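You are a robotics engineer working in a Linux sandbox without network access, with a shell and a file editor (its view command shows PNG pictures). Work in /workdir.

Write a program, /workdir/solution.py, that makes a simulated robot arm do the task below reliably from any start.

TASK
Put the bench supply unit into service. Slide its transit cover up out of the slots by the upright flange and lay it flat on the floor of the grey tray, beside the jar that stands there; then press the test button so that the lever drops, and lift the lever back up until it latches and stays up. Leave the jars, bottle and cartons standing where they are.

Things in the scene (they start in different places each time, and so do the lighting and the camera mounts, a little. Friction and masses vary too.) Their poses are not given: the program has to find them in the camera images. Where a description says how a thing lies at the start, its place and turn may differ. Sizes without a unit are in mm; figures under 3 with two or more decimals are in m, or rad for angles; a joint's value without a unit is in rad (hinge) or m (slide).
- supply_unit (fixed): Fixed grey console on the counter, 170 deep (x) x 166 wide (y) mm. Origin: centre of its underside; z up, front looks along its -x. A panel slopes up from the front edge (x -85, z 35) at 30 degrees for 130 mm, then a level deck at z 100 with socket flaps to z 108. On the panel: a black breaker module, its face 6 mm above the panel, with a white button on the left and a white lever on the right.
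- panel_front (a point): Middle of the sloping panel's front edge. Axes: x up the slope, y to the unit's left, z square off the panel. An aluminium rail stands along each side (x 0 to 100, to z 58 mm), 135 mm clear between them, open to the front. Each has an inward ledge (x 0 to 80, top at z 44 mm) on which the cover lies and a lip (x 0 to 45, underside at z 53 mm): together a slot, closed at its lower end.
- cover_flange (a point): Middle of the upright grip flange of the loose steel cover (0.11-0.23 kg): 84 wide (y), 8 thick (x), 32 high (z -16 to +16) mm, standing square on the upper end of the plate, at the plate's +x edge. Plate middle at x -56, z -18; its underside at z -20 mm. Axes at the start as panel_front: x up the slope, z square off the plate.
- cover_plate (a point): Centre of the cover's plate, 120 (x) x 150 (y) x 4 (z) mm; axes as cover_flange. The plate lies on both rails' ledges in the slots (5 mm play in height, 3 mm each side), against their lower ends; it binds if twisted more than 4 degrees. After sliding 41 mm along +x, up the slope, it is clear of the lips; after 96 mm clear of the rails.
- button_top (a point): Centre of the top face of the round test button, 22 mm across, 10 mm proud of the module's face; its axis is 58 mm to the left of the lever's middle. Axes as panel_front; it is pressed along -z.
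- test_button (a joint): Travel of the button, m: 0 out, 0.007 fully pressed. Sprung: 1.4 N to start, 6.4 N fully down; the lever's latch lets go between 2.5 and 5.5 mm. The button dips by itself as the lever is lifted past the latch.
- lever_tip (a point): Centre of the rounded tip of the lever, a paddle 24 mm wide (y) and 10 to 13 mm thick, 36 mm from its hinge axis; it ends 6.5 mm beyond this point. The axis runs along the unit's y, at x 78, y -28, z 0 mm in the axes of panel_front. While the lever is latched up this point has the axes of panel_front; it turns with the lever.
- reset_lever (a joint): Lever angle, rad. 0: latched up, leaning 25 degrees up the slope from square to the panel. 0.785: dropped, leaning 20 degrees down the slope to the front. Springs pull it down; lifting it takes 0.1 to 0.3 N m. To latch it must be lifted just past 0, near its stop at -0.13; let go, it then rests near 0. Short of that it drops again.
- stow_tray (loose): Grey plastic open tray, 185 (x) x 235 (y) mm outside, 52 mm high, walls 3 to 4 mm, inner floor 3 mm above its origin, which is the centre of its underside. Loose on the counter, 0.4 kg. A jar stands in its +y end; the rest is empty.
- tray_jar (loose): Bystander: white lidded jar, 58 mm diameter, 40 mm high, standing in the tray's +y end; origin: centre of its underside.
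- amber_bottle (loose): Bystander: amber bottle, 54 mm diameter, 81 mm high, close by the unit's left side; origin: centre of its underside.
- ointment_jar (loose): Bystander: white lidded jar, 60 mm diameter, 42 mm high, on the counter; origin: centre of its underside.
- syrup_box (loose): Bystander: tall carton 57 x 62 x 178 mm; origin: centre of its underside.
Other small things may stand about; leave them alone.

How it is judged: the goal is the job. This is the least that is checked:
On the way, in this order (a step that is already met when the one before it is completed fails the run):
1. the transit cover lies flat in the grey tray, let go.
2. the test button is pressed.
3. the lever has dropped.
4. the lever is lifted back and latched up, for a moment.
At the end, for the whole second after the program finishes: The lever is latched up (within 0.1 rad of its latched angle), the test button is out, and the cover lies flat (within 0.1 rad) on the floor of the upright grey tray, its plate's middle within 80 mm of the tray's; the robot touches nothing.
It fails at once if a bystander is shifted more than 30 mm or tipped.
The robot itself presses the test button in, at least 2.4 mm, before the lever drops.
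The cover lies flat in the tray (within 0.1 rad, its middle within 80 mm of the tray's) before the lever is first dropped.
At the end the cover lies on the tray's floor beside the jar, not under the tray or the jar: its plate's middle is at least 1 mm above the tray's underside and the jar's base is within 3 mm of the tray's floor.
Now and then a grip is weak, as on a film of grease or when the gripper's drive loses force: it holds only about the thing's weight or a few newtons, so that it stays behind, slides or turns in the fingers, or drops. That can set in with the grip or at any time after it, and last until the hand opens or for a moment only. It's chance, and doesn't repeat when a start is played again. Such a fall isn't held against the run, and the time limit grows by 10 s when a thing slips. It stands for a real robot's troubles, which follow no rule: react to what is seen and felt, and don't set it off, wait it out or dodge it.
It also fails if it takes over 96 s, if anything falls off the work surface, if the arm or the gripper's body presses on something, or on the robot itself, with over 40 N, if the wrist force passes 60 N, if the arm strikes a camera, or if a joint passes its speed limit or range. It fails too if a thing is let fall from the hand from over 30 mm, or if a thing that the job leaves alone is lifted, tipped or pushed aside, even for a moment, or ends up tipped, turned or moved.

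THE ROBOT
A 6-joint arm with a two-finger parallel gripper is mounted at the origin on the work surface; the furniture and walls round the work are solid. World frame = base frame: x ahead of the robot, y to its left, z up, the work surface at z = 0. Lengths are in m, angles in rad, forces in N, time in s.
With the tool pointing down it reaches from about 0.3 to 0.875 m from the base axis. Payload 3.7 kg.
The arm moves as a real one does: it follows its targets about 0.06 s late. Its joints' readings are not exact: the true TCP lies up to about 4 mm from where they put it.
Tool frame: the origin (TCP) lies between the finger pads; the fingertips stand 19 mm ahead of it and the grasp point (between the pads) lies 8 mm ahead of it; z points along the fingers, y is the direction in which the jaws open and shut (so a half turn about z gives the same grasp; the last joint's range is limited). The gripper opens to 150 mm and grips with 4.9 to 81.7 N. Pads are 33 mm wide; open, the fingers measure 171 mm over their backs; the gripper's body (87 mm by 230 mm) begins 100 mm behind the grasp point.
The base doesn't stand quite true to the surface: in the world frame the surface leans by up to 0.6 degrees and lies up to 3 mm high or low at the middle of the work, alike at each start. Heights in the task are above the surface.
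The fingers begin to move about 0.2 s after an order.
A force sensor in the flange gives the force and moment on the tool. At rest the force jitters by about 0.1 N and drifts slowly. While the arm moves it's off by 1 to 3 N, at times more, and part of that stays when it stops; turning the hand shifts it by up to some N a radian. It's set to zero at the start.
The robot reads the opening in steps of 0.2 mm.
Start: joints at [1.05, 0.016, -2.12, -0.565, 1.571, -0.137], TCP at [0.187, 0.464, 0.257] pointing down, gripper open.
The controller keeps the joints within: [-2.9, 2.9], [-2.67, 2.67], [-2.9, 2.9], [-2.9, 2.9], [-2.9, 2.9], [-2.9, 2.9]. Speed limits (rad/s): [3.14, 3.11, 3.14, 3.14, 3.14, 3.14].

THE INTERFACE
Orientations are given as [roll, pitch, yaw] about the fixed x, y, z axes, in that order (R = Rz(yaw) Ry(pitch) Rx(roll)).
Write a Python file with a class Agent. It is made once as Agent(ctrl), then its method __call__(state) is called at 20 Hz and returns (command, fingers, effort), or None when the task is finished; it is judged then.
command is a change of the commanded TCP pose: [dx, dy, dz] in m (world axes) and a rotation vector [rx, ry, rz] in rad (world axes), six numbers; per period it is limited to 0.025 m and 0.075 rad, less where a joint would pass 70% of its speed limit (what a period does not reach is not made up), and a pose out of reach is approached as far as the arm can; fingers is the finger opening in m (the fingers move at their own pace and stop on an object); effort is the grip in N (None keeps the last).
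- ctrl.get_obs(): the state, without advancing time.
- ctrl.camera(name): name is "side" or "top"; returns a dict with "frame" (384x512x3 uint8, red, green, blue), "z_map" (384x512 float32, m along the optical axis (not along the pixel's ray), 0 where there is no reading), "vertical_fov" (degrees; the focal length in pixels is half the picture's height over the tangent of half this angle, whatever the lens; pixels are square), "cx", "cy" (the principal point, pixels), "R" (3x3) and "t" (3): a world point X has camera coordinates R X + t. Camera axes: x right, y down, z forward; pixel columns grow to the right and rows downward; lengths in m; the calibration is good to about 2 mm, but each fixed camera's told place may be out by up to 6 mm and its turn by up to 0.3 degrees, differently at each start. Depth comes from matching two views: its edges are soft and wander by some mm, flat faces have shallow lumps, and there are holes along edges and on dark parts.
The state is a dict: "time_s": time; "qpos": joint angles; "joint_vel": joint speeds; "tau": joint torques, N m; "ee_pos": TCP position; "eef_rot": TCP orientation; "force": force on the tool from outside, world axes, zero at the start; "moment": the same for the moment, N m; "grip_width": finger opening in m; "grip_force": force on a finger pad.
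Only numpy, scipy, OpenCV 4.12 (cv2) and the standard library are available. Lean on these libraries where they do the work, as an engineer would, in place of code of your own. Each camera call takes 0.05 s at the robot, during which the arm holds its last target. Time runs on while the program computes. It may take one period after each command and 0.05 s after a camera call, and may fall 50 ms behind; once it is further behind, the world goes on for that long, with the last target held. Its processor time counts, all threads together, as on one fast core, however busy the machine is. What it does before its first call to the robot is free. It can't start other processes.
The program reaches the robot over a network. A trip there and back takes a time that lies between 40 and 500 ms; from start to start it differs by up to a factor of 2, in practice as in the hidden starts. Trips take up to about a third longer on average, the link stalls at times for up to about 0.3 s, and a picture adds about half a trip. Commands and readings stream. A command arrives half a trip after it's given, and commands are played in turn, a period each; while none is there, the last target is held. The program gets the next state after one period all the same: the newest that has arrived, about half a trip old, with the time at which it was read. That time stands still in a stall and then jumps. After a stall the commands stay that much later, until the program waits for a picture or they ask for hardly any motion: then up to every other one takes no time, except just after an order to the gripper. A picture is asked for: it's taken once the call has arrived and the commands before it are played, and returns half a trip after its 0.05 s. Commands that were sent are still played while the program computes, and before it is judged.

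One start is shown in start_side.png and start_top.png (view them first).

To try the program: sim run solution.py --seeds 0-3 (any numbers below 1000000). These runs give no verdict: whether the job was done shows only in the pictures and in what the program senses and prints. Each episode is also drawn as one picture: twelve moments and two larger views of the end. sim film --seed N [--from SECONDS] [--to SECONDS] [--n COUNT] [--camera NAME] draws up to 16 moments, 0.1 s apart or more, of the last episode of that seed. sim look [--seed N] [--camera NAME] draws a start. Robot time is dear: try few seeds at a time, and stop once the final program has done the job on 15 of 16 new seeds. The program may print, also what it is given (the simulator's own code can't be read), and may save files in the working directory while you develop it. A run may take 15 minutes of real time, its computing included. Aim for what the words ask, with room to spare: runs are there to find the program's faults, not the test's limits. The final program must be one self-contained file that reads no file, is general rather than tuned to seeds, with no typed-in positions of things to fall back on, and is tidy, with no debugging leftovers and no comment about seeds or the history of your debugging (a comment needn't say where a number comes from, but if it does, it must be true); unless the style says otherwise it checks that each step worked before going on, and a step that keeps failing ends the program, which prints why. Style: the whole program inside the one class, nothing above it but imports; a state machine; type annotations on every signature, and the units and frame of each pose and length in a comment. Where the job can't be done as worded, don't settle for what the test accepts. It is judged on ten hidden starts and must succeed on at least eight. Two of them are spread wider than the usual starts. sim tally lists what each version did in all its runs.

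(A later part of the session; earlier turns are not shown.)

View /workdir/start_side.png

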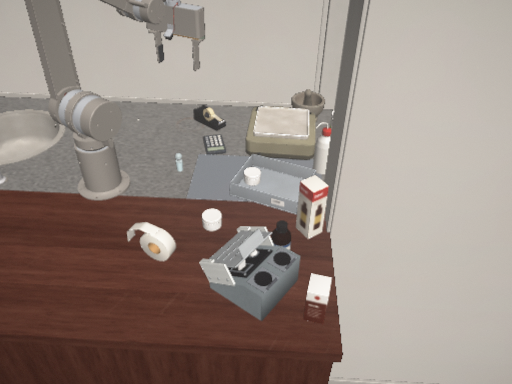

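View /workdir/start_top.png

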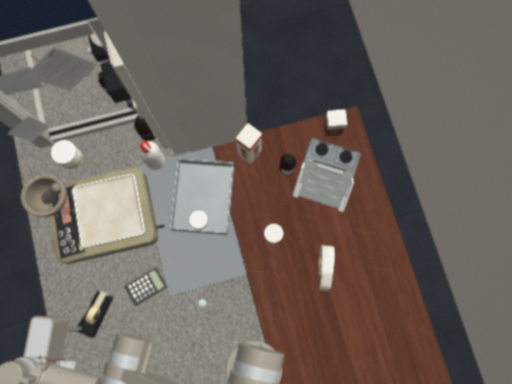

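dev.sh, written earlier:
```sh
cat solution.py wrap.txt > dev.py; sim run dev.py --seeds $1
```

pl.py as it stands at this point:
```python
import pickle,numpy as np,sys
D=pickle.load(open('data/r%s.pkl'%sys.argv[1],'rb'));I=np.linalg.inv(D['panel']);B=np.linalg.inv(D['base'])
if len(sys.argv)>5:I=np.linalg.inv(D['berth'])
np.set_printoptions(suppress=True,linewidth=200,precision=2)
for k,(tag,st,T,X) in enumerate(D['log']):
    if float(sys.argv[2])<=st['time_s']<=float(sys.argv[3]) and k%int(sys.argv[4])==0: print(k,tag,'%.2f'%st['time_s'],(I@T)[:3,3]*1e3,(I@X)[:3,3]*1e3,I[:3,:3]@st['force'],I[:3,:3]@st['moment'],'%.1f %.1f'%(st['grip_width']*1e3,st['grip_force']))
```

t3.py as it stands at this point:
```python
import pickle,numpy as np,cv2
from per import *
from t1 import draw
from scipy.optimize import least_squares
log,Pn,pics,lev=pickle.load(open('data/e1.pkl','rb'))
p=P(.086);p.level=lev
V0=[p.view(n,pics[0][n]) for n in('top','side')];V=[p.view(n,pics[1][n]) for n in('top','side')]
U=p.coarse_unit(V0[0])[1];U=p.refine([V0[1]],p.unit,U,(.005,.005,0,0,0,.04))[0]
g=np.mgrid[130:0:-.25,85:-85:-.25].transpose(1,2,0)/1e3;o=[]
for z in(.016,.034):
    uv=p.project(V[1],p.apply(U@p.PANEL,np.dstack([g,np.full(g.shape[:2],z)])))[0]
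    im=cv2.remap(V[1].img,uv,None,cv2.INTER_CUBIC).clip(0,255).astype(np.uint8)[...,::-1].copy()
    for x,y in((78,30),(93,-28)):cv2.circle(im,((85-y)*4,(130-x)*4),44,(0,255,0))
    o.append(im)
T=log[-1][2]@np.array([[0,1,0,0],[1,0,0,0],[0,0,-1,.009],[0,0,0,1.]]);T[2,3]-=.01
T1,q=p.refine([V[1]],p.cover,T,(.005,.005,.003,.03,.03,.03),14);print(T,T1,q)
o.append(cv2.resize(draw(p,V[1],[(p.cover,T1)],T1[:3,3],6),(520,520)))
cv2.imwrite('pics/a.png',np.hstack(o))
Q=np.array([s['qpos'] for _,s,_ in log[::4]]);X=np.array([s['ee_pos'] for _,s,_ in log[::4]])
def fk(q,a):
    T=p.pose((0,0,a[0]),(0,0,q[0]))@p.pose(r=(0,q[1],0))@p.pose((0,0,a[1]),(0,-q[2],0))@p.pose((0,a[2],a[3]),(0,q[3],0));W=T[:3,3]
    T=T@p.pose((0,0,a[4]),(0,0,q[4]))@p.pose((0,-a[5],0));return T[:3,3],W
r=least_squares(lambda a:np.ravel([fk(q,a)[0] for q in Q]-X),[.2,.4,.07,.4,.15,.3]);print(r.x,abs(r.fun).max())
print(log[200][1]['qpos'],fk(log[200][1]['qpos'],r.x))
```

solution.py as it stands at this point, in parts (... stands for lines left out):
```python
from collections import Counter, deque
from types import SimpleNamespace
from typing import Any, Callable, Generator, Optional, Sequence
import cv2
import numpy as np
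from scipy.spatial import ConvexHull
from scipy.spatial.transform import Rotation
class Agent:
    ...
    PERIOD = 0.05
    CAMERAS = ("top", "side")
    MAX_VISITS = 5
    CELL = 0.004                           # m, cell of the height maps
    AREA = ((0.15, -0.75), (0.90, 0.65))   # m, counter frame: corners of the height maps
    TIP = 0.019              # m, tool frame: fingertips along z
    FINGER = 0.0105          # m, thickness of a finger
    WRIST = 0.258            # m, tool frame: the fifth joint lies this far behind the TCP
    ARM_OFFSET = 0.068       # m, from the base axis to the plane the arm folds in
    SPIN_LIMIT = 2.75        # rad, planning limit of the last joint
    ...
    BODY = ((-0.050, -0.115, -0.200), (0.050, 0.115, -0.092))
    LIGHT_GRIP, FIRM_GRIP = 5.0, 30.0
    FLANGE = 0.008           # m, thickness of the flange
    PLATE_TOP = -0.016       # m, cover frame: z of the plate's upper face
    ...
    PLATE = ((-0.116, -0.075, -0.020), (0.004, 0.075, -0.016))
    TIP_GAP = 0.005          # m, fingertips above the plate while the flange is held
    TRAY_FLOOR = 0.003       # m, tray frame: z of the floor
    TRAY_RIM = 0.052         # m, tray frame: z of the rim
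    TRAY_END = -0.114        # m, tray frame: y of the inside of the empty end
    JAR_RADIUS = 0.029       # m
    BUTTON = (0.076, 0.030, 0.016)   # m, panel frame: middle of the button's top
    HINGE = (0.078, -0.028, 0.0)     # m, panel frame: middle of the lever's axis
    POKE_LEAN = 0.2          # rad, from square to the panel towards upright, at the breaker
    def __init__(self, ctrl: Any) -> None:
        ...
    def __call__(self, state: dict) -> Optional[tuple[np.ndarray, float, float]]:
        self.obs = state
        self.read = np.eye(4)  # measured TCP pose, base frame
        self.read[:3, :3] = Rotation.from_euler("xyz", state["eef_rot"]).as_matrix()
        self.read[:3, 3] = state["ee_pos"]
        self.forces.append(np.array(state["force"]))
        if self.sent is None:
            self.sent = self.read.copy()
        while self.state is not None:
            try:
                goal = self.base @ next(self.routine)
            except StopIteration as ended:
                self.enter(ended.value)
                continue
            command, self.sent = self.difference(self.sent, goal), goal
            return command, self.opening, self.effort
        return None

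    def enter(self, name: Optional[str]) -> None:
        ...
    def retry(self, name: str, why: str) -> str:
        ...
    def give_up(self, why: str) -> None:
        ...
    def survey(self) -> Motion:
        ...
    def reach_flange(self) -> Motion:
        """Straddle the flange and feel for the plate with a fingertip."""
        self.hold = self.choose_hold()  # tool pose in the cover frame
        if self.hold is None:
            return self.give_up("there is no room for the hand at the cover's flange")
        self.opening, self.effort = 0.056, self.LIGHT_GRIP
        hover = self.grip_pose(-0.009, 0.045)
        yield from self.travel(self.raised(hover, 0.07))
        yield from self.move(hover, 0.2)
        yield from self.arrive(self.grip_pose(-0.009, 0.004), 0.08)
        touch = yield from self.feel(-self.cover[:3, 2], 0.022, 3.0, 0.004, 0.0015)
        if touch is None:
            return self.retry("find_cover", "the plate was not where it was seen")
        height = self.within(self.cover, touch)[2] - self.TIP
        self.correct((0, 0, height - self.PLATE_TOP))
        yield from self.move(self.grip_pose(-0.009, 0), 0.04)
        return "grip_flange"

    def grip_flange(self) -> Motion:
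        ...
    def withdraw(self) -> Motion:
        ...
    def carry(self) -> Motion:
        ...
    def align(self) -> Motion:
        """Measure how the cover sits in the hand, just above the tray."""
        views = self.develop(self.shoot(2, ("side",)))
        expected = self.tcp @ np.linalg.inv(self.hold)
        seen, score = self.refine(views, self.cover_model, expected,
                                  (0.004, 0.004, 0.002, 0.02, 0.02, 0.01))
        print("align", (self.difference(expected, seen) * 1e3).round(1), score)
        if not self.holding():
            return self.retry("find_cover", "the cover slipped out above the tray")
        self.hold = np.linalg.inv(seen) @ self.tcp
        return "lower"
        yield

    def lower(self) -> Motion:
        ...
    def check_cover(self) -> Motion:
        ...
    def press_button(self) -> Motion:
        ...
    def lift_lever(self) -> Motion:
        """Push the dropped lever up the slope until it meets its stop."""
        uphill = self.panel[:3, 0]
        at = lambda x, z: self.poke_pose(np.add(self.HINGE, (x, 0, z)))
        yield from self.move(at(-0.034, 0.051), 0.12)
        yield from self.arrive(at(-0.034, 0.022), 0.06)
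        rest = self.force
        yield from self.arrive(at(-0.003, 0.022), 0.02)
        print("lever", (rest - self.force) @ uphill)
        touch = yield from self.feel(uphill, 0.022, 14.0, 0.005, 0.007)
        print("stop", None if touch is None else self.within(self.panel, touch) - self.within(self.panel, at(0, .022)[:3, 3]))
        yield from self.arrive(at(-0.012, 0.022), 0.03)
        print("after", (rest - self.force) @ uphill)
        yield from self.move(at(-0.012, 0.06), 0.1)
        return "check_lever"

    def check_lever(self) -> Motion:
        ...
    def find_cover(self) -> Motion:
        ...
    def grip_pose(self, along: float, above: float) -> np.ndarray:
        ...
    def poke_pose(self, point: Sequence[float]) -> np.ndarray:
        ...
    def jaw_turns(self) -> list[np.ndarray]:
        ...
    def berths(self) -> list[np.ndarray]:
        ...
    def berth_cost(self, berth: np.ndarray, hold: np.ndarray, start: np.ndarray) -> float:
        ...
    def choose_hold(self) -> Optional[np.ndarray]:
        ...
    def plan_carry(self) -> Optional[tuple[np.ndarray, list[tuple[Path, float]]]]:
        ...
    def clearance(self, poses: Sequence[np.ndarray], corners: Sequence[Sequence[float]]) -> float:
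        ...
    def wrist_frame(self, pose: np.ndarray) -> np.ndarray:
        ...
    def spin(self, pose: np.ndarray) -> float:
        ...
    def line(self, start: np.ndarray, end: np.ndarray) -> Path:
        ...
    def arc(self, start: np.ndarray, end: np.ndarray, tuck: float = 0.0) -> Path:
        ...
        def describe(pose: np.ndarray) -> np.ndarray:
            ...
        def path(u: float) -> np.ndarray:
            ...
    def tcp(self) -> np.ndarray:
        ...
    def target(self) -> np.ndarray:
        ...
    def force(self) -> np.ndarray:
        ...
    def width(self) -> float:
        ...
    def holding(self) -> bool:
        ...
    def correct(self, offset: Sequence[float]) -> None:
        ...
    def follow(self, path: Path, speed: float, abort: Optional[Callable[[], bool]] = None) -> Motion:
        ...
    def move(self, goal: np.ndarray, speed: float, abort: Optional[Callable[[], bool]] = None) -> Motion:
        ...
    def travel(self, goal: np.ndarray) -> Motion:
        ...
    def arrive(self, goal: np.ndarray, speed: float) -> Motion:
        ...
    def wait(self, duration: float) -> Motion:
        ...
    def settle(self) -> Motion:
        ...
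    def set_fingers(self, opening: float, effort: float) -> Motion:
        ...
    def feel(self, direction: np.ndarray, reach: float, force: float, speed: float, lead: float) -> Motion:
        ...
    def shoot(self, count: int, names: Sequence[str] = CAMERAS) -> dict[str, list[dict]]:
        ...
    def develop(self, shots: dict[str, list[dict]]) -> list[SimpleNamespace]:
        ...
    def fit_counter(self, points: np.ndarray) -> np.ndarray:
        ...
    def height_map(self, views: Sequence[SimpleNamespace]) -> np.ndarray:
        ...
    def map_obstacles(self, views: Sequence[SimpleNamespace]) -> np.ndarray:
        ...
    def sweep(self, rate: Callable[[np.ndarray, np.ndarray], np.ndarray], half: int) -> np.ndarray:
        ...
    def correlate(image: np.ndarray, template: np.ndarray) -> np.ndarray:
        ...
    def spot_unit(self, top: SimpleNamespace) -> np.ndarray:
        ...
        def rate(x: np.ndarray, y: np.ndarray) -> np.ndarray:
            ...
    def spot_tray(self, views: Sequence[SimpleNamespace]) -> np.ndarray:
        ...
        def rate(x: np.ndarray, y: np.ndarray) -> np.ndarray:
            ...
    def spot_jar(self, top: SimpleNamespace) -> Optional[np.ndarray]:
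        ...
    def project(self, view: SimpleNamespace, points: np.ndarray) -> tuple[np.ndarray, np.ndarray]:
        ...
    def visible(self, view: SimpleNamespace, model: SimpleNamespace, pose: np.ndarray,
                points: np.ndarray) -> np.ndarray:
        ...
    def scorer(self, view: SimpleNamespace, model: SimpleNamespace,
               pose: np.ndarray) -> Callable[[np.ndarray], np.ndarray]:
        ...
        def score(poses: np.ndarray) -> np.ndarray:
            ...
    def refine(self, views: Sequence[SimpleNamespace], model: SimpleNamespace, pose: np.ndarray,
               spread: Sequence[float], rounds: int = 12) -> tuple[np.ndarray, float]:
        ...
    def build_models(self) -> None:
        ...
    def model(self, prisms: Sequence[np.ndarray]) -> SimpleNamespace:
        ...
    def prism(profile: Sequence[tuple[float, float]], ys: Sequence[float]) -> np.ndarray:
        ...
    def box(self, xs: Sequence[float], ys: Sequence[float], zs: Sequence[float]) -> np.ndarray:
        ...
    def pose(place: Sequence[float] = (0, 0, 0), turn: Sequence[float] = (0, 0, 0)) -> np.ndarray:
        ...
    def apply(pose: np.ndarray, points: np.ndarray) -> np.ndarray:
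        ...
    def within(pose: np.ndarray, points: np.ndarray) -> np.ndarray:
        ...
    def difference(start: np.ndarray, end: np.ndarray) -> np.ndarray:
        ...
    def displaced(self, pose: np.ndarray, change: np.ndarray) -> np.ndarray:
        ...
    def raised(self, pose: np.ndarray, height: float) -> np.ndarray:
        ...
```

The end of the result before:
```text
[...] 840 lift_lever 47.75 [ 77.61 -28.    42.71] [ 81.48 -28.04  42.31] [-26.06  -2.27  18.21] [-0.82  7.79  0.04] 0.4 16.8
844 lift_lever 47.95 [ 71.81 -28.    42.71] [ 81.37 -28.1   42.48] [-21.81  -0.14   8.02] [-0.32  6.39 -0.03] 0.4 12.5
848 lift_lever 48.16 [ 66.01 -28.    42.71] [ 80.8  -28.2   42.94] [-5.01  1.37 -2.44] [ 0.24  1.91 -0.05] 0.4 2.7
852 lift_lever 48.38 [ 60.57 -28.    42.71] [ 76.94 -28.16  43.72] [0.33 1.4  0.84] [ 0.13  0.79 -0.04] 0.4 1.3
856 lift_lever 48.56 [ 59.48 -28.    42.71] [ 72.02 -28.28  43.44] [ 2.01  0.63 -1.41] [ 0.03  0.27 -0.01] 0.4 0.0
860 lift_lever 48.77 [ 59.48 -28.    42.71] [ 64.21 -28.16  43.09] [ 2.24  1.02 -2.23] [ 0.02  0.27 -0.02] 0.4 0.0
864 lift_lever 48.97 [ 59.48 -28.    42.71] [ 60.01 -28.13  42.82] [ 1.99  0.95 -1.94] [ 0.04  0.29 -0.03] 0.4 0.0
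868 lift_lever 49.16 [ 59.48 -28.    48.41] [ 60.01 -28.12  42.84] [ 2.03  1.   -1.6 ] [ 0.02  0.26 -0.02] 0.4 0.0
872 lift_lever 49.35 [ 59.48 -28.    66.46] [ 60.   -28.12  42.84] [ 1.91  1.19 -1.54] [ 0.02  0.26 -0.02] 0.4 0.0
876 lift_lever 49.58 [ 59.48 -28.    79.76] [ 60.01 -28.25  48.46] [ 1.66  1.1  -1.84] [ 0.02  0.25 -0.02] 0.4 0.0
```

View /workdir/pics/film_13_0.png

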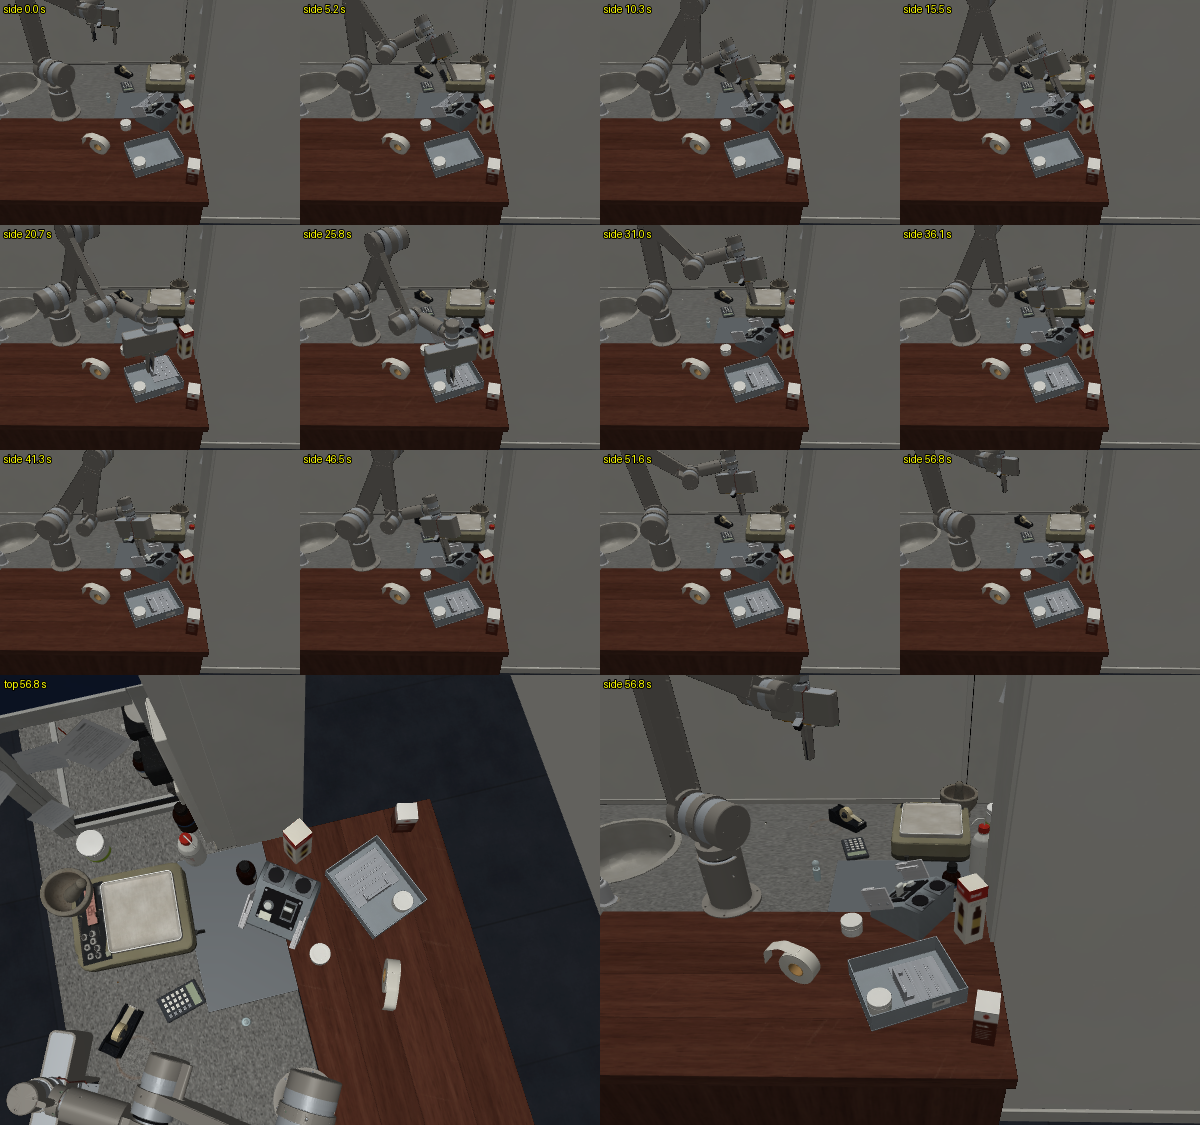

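```bash
cd /workdir; cat solution.py wrap.txt > dev.py; cat >> dev.py <<'E'
_B2=Agent
class Agent(_B2):
    def __call__(s,st):
        r=_B2.__call__(s,st)
        if hasattr(s,'cover'):
            if not hasattr(s,'C0'):s.C0=s.base@s.cover
            a=s.within(s.C0,s.sent[:3,3])*1e3;b=s.within(s.C0,s.read[:3,3])*1e3
            if b[2]<20 and abs(b[1])<5 and len(s.log)%2: print('%.2f %.2f %.2f'%(st['time_s'],a[2],b[2]),(st['force']@s.C0[:3,:3]).round(0))
        return r if s.state in('survey','reach_flange') or st['grip_width']>.03 else None
E
sim run dev.py --seeds 1
```

```text
seed 1: stopped at 9.72 s: the force at the wrist passed 60 N (9.72 s, 1.17 s of it while the program computed)
  peaks (forces smoothed over 0.04 s; joint_speed as a share of its limit): {'wrist_N': 68.58, 'joint_speed': 0.34}
  printed:
    7.58 12.00 14.41 [1. 3. 2.]
    7.67 12.00 11.56 [1. 2. 2.]
    7.78 12.00 11.35 [2. 3. 2.]
    7.88 12.00 11.67 [1. 3. 2.]
    7.97 12.00 11.95 [2. 2. 2.]
    8.03 12.00 12.04 [2. 2. 2.]
    8.18 11.60 12.14 [2. 3. 2.]
    8.28 11.20 12.16 [1. 3. 2.]
    8.38 10.80 12.17 [1. 3. 2.]
    8.47 10.63 12.40 [1. 3. 2.]
    8.57 10.63 12.33 [1. 3. 2.]
    8.65 10.37 11.97 [1. 3. 2.]
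    8.76 9.97 11.34 [1. 3. 2.]
    8.86 9.57 11.08 [1. 3. 2.]
    8.94 9.37 10.97 [1. 3. 2.]
    9.08 9.04 10.39 [1. 3. 2.]
    9.18 8.64 9.91 [1. 2. 2.]
    9.28 8.24 9.56 [1. 3. 2.]
    9.37 7.84 9.39 [1. 3. 3.]
    correct [0.     0.     0.0063]
    9.47 9.05 9.24 [-1. 10. 14.]
    9.57 11.88 9.19 [-3. 16. 22.]
seed 1 drawn, picture: /workdir/pics/film_14_1.png
1 run
```

```bash
cd /workdir; python3 - <<'E'
s=open('solution.py').read()
s=s.replace("""                goal = self.base @ next(self.routine)
""","""                target = next(self.routine)
""").replace("""            command, self.sent = self.difference(self.sent, goal), goal
""","""            goal = self.base @ target
            command, self.sent = self.difference(self.sent, goal), goal
""")
open('solution.py','w').write(s)
E
cat > vw.py <<'E'
import pickle,numpy as np,cv2,sys
from solution import Agent
np.set_printoptions(suppress=True,linewidth=200,precision=3)
def load(tag):
    D=pickle.load(open('data/r%s.pkl'%tag,'rb'));a=Agent(None)
    for k,v in D.items():setattr(a,k,v)
    a.before=a.develop(D['pics'][0][1]);return a
def draw(p,v,items,ctr,k=5,h=45):
    u=p.project(v,ctr)[0].astype(int);im=cv2.resize(cv2.getRectSubPix(v.image,(2*h+1,2*h+1),(float(u[0]),float(u[1]))).astype(np.uint8),None,fx=k,fy=k,interpolation=cv2.INTER_CUBIC)
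    for (m,T),col in zip(items,[(0,200,0),(255,0,0),(0,0,255)]):
        e=m.edges[p.visible(v,m,T,m.edges)]
        for q in p.project(v,p.apply(T,e))[0]: cv2.circle(im,tuple(np.round((q-u+h+.5)*k-.5).astype(int)),1,col,-1)
    return im[...,::-1]
E
cat > t4.py <<'E'
from vw import *
rows=[]
for tag in sys.argv[1:]:
    a=load(tag);r=[]
    for st,sh,tcp,hold in a.pics[1:3]:
        V=a.develop(sh);T=tcp@np.linalg.inv(hold) if st=='align' else a.berth
        S,q=a.refine(V,a.cover_model,T,(.004,.004,.001,.005,.005,.02));print(st,a.difference(T,S)*1e3,q)
        r+=[draw(a,v,[(a.cover_model,S)],S[:3,3]) for v in V]
    v=a.develop(a.pics[-1][1])[0]
    g=np.mgrid[130:16.3:-.25,57:-56.7:-.25].transpose(1,2,0)/1e3
    im=cv2.remap(v.image,a.project(v,a.apply(a.panel,np.dstack([g,np.full(g.shape[:2],.016)])))[0],None,cv2.INTER_CUBIC).clip(0,255).astype(np.uint8)[...,::-1].copy()
    cv2.circle(im,((57-30)*4,(130-76)*4),44,(0,255,0));r.append(im)
    rows.append(np.hstack(r))
cv2.imwrite('pics/a.png',np.vstack(rows))
E
python3 t4.py 11708722 11551781
```

View /workdir/pics/a.png

```text
align [ -0.86    5.094   0.723 -25.505   6.787  10.224] 0.6130028281534731
check_cover [ -5.374  12.489   0.884 -18.332  -0.767  19.631] 0.5220879730087291
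align [ 1.647  1.879 -0.952  2.517 17.575 30.759] 0.5051145296999406
check_cover [ -0.675   5.312  -2.033   1.91   11.928 -34.412] 0.48421565354309754
```

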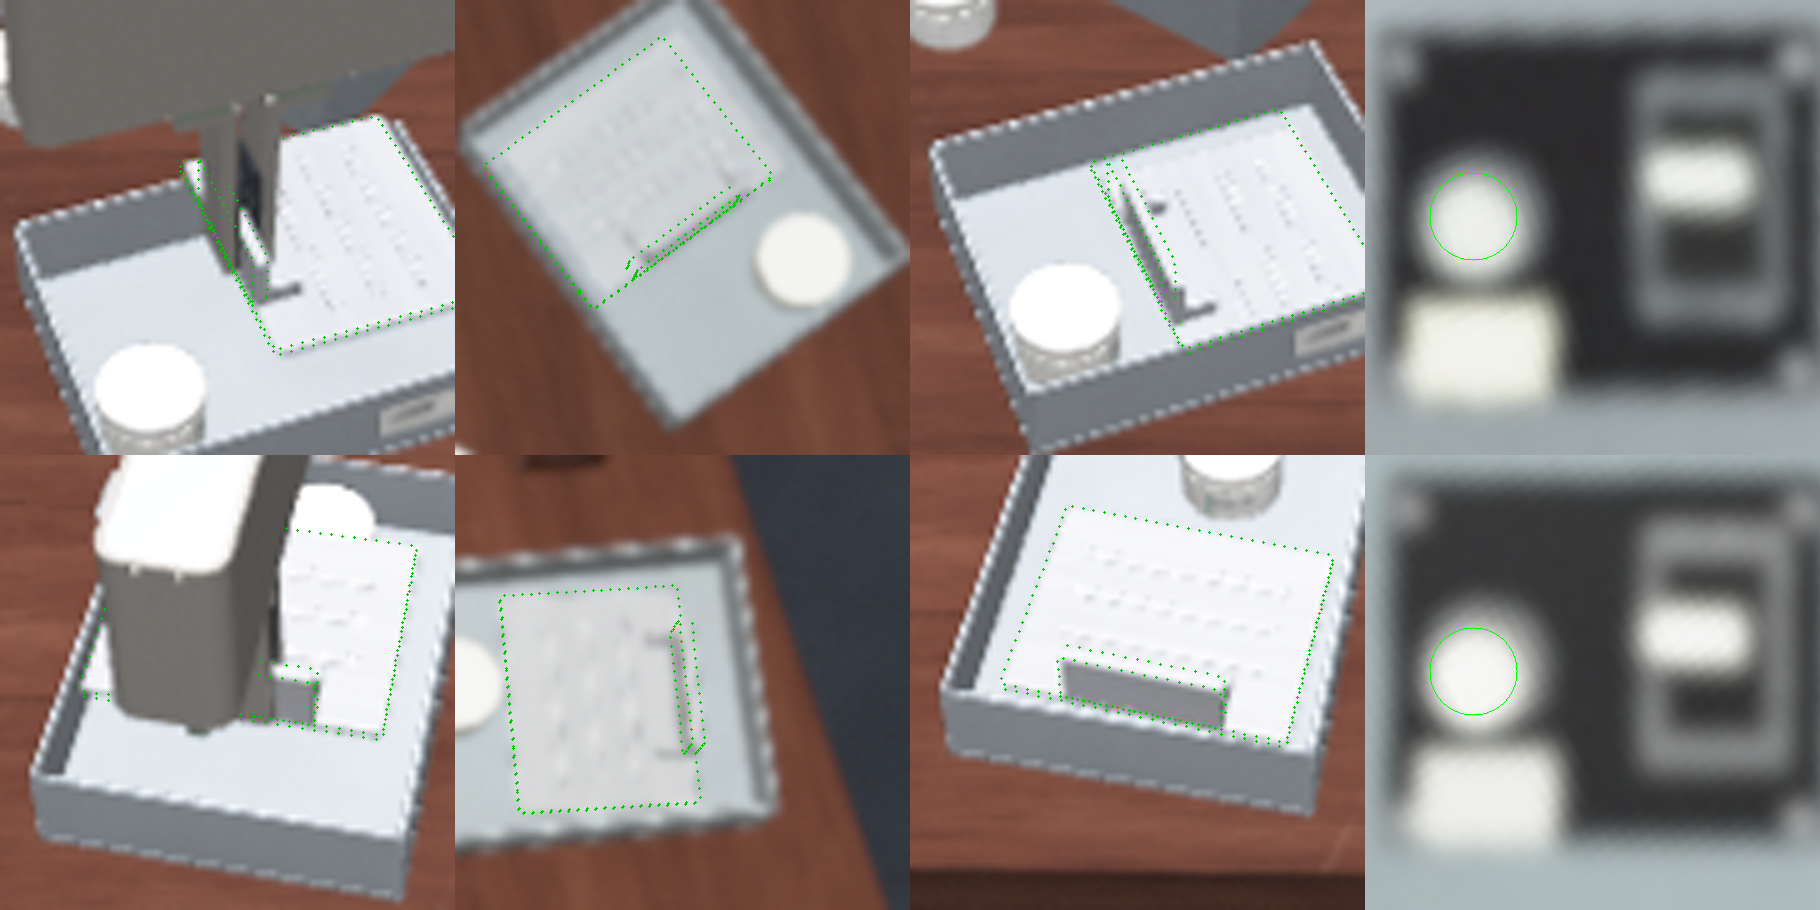

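```bash
cd /workdir; python3 - <<'E'
s=open('solution.py').read()
s=s.replace("self.grip_pose(-0.009, 0.004), 0.08)","self.grip_pose(-0.009, 0.009), 0.08)").replace("0.022, 3.0, 0.004, 0.0015)","0.027, 3.0, 0.004, 0.0014)")
a=s.index("        yield from self.move(at(-0.034, 0.051)");b=s.index("        yield from self.move(at(-0.012, 0.06)")
s=s[:a]+'''        yield from self.move(at(-0.032, 0.051), 0.12)
        yield from self.arrive(at(-0.032, 0.019), 0.06)
        rest = self.force
        yield from self.move(at(-0.022, 0.019), 0.025)
        yield from self.move(at(-0.002, 0.026), 0.025)
        yield from self.arrive(at(0.007, 0.025), 0.025)
        print("lever", (rest - self.force) @ uphill)
        touch = yield from self.feel(uphill, 0.018, 8.0, 0.005, 0.005)
        print("stop", None if touch is None else self.within(self.panel, touch) - self.within(self.panel, at(0, .025)[:3, 3]))
        yield from self.arrive(at(-0.008, 0.025), 0.04)
        print("after", (rest - self.force) @ uphill)
'''+s[b:].replace("at(-0.012, 0.06)","at(-0.008, 0.06)")
s=s.replace("(0.004, 0.004, 0.002, 0.02, 0.02, 0.01))","(0.003, 0.003, 0, 0, 0, 0))")
open('solution.py','w').write(s)
E
bash dev.sh 1,3,4,5,6,7 || bash dev.sh 3-8
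cat > t5.py <<'E'
from vw import *
rows=[]
for tag in sys.argv[1:]:
    a=load(tag);r=[]
    for st,sh,tcp,hold in a.pics[1:3]:
        for v in a.develop(sh):
            b=a.before[v.name=='side'];d=np.linalg.norm(v.image-b.image,axis=2);print(np.percentile(d,[25,50,75]))
            r.append((d*10).clip(0,255).astype(np.uint8))
    rows.append(np.hstack(r))
cv2.imwrite('pics/a.png',np.vstack(rows))
E
python3 t5.py 11708722 11551781
```

View /workdir/pics/a.png

```text
seed 1: ran (53.05 s, 1.23 s of it while the program computed)
  peaks (forces smoothed over 0.04 s; joint_speed as a share of its limit): {'wrist_N': 18.99, 'joint_speed': 0.45}
  printed:
    correct [0.     0.     0.0063]
    correct [0.0009 0.     0.    ]
    carry room 0.04129635120739286
    align [-0.5  2.2  0.   0.   0.   0. ] 0.5387766903382545
    floor 0.005555344043553831
    stowed [ -6.6 -13.3  -3.8 -15.3 117.6 -12. ] 0.466661125970769
    button -0.0003553452583538828 0.006421854000424622 6.315981580229607
    lever 6.347659536260593
    stop [ 0.01160338 -0.00023221  0.00031368]
    after -0.47098691546570653
    TAG 32763244 reach_flange 0.0, grip_flange 12.6, withdraw 14.5, carry 17.1, align 20.9, lower 20.9, check_cover 26.9, press_button 31.4, lift_lever 37.8, check_lever 45.9, None 50.4
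    qmax [1.05 0.62 2.4  1.51 2.06 2.72] jar [0.021 0.079] unit [ 0.525 -0.301] tray [0.512 0.017]
seed 3: ran (59.17 s, 1.22 s of it while the program computed)
  peaks (forces smoothed over 0.04 s; joint_speed as a share of its limit): {'wrist_N': 26.21, 'joint_speed': 0.7}
  printed:
    correct [0.     0.     0.0055]
    correct [0.0014 0.     0.    ]
    carry room 0.03985925487820699
    align [1.2 3.  0.  0.  0.  0. ] 0.5669481923837345
    floor 0.008160708618870638
    resync [-4.12327907e-04 -8.99820565e-05  2.23943100e-04  2.50152981e-03
      1.19038404e-02  4.82379110e-04]
    stowed [ 1.1  8.5  3.  21.3 20.8 21.2] 0.4993844325199824
    button -0.0003406512878878065 0.006487334122221858 5.908435717957392
    lever 6.4418959547558305
    stop [ 1.04242454e-02 -8.61461461e-05 -1.25519576e-04]
    after -0.41092289132457355
    TAG 32801551 reach_flange 0.0, grip_flange 13.7, withdraw 16.2, carry 18.9, align 24.0, lower 24.0, check_cover 30.4, press_button 35.0, lift_lever 42.7, check_lever 51.1, None 55.7
    qmax [1.05 0.63 2.58 2.05 1.86 1.22] jar [0.009 0.081] unit [ 0.515 -0.271] tray [0.478 0.024]
seed 4: ran (62.79 s, 1.12 s of it while the program computed)
  peaks (forces smoothed over 0.04 s; joint_speed as a share of its limit): {'wrist_N': 26.78, 'joint_speed': 0.61}
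  printed:
    correct [0.     0.     0.0032]
    correct [0.004 0.    0.   ]
    carry room 0.04736353230350342
    align [-0.9 -0.5  0.   0.   0.   0. ] 0.5034811169809708
    floor 0.005328094315344142
    stowed [  3.8  -1.2   1.8   6.9  21.1 120.2] 0.4052016118514853
    button -0.00033421158465436616 0.006392487285246905 6.470085170157687
    lever 6.138384117534968
    stop [ 0.01153928 -0.00013481  0.00015655]
    after -0.9927599048729484
    TAG 32709682 reach_flange 0.0, grip_flange 16.8, withdraw 19.2, carry 21.9, align 26.7, lower 26.7, check_cover 33.8, press_button 37.6, lift_lever 45.5, check_lever 54.1, None 59.1
    qmax [1.05 0.63 2.49 1.68 1.97 0.91] jar [-0.002  0.081] unit [ 0.501 -0.419] tray [0.466 0.027]
seed 5: ran (59.28 s, 1.03 s of it while the program computed)
  peaks (forces smoothed over 0.04 s; joint_speed as a share of its limit): {'wrist_N': 27.8, 'joint_speed': 0.7}
  printed:
    correct [ 0.      0.     -0.0024]
    correct [0.0018 0.     0.    ]
    carry room 0.04790296186638138
    align [-0.3 -2.7  0.   0.   0.   0. ] 0.5343437196559147
    floor 0.008408279031071553
    resync [-0.00079069  0.00054224  0.00025139 -0.01309311 -0.02282482  0.0008154 ]
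    stowed [-4.4 -1.6 -1.7 28.6 34.  61.9] 0.3655309092192692
    button -0.000601508466891209 0.006576227482694041 6.088119146549375
    lever 6.984743858256048
    stop [ 1.10313995e-02 -3.79249473e-06 -8.07622198e-05]
    after -0.24854596905346482
    TAG 32740187 reach_flange 0.0, grip_flange 14.8, withdraw 17.3, carry 19.9, align 24.0, lower 24.0, check_cover 30.4, press_button 34.5, lift_lever 42.4, check_lever 50.8, None 55.6
    qmax [1.05 0.66 2.52 2.05 1.76 1.89] jar [0.038 0.084] unit [ 0.468 -0.392] tray [0.521 0.045]
seed 6: ran (52.75 s, 1.97 s of it while the program computed)
  peaks (forces smoothed over 0.04 s; joint_speed as a share of its limit): {'wrist_N': 24.72, 'joint_speed': 0.7}
  printed:
    correct [0.     0.     0.0012]
    correct [-0.0008  0.      0.    ]
    carry room 0.02693733415467632
    align [2.8 1.  0.  0.  0.  0. ] 0.5878208853481535
    floor 0.008581460546070313
    resync [-0.00137868  0.00068094  0.00028486  0.01218403  0.03047805  0.00014163]
    stowed [ 7.9 12.7 -1.  -2.7 21.   6.9] 0.5402444875899921
    button -0.00048396495341944916 0.006535629010158374 5.6383031703023425
    lever 6.183788782626985
    stop [ 0.01041044  0.00036549 -0.00014311]
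    after -0.6383781630351851
    TAG 83465020 reach_flange 0.0, grip_flange 12.4, withdraw 14.5, carry 17.1, align 21.4, lower 21.4, check_cover 27.4, press_button 31.5, lift_lever 38.4, check_lever 46.4, None 49.9
    qmax [1.05 0.71 2.62 2.11 1.6  1.86] jar [0.038 0.08 ] unit [ 0.589 -0.047] tray [ 0.509 -0.355]
seed 7: stopped at 54.95 s: the force at the wrist passed 60 N (54.95 s, 0.89 s of it while the program computed)
  peaks (forces smoothed over 0.04 s; joint_speed as a share of its limit): {'wrist_N': 60.68, 'joint_speed': 0.66}
  printed:
    correct [ 0.      0.     -0.0009]
    correct [0.0153 0.     0.    ]
    carry room 0.02829820199662123
    align [15.3  7.2  0.   0.   0.   0. ] 0.4269221107094206
    floor -0.0025330012306865393
    stowed [ -3.7 -23.7   6.   86.7  32.   -1.6] 0.4630795565629343
    button -0.0018690737513594505 0.006299497958651191 4.960888002154856
seed 1 drawn, picture: /workdir/pics/film_20_1.png
seed 3 drawn, picture: /workdir/pics/film_20_3.png
seed 4 drawn, picture: /workdir/pics/film_20_4.png
seed 5 drawn, picture: /workdir/pics/film_20_5.png
seed 6 drawn, picture: /workdir/pics/film_20_6.png
seed 7 drawn, picture: /workdir/pics/film_20_7.png
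6 run
[0.866 1.5   2.345]
[0.866 1.414 2.179]
[3.202 4.387 5.788]
[1.225 1.871 3.   ]
[0.707 1.225 1.871]
[3.536 4.924 6.364]
```

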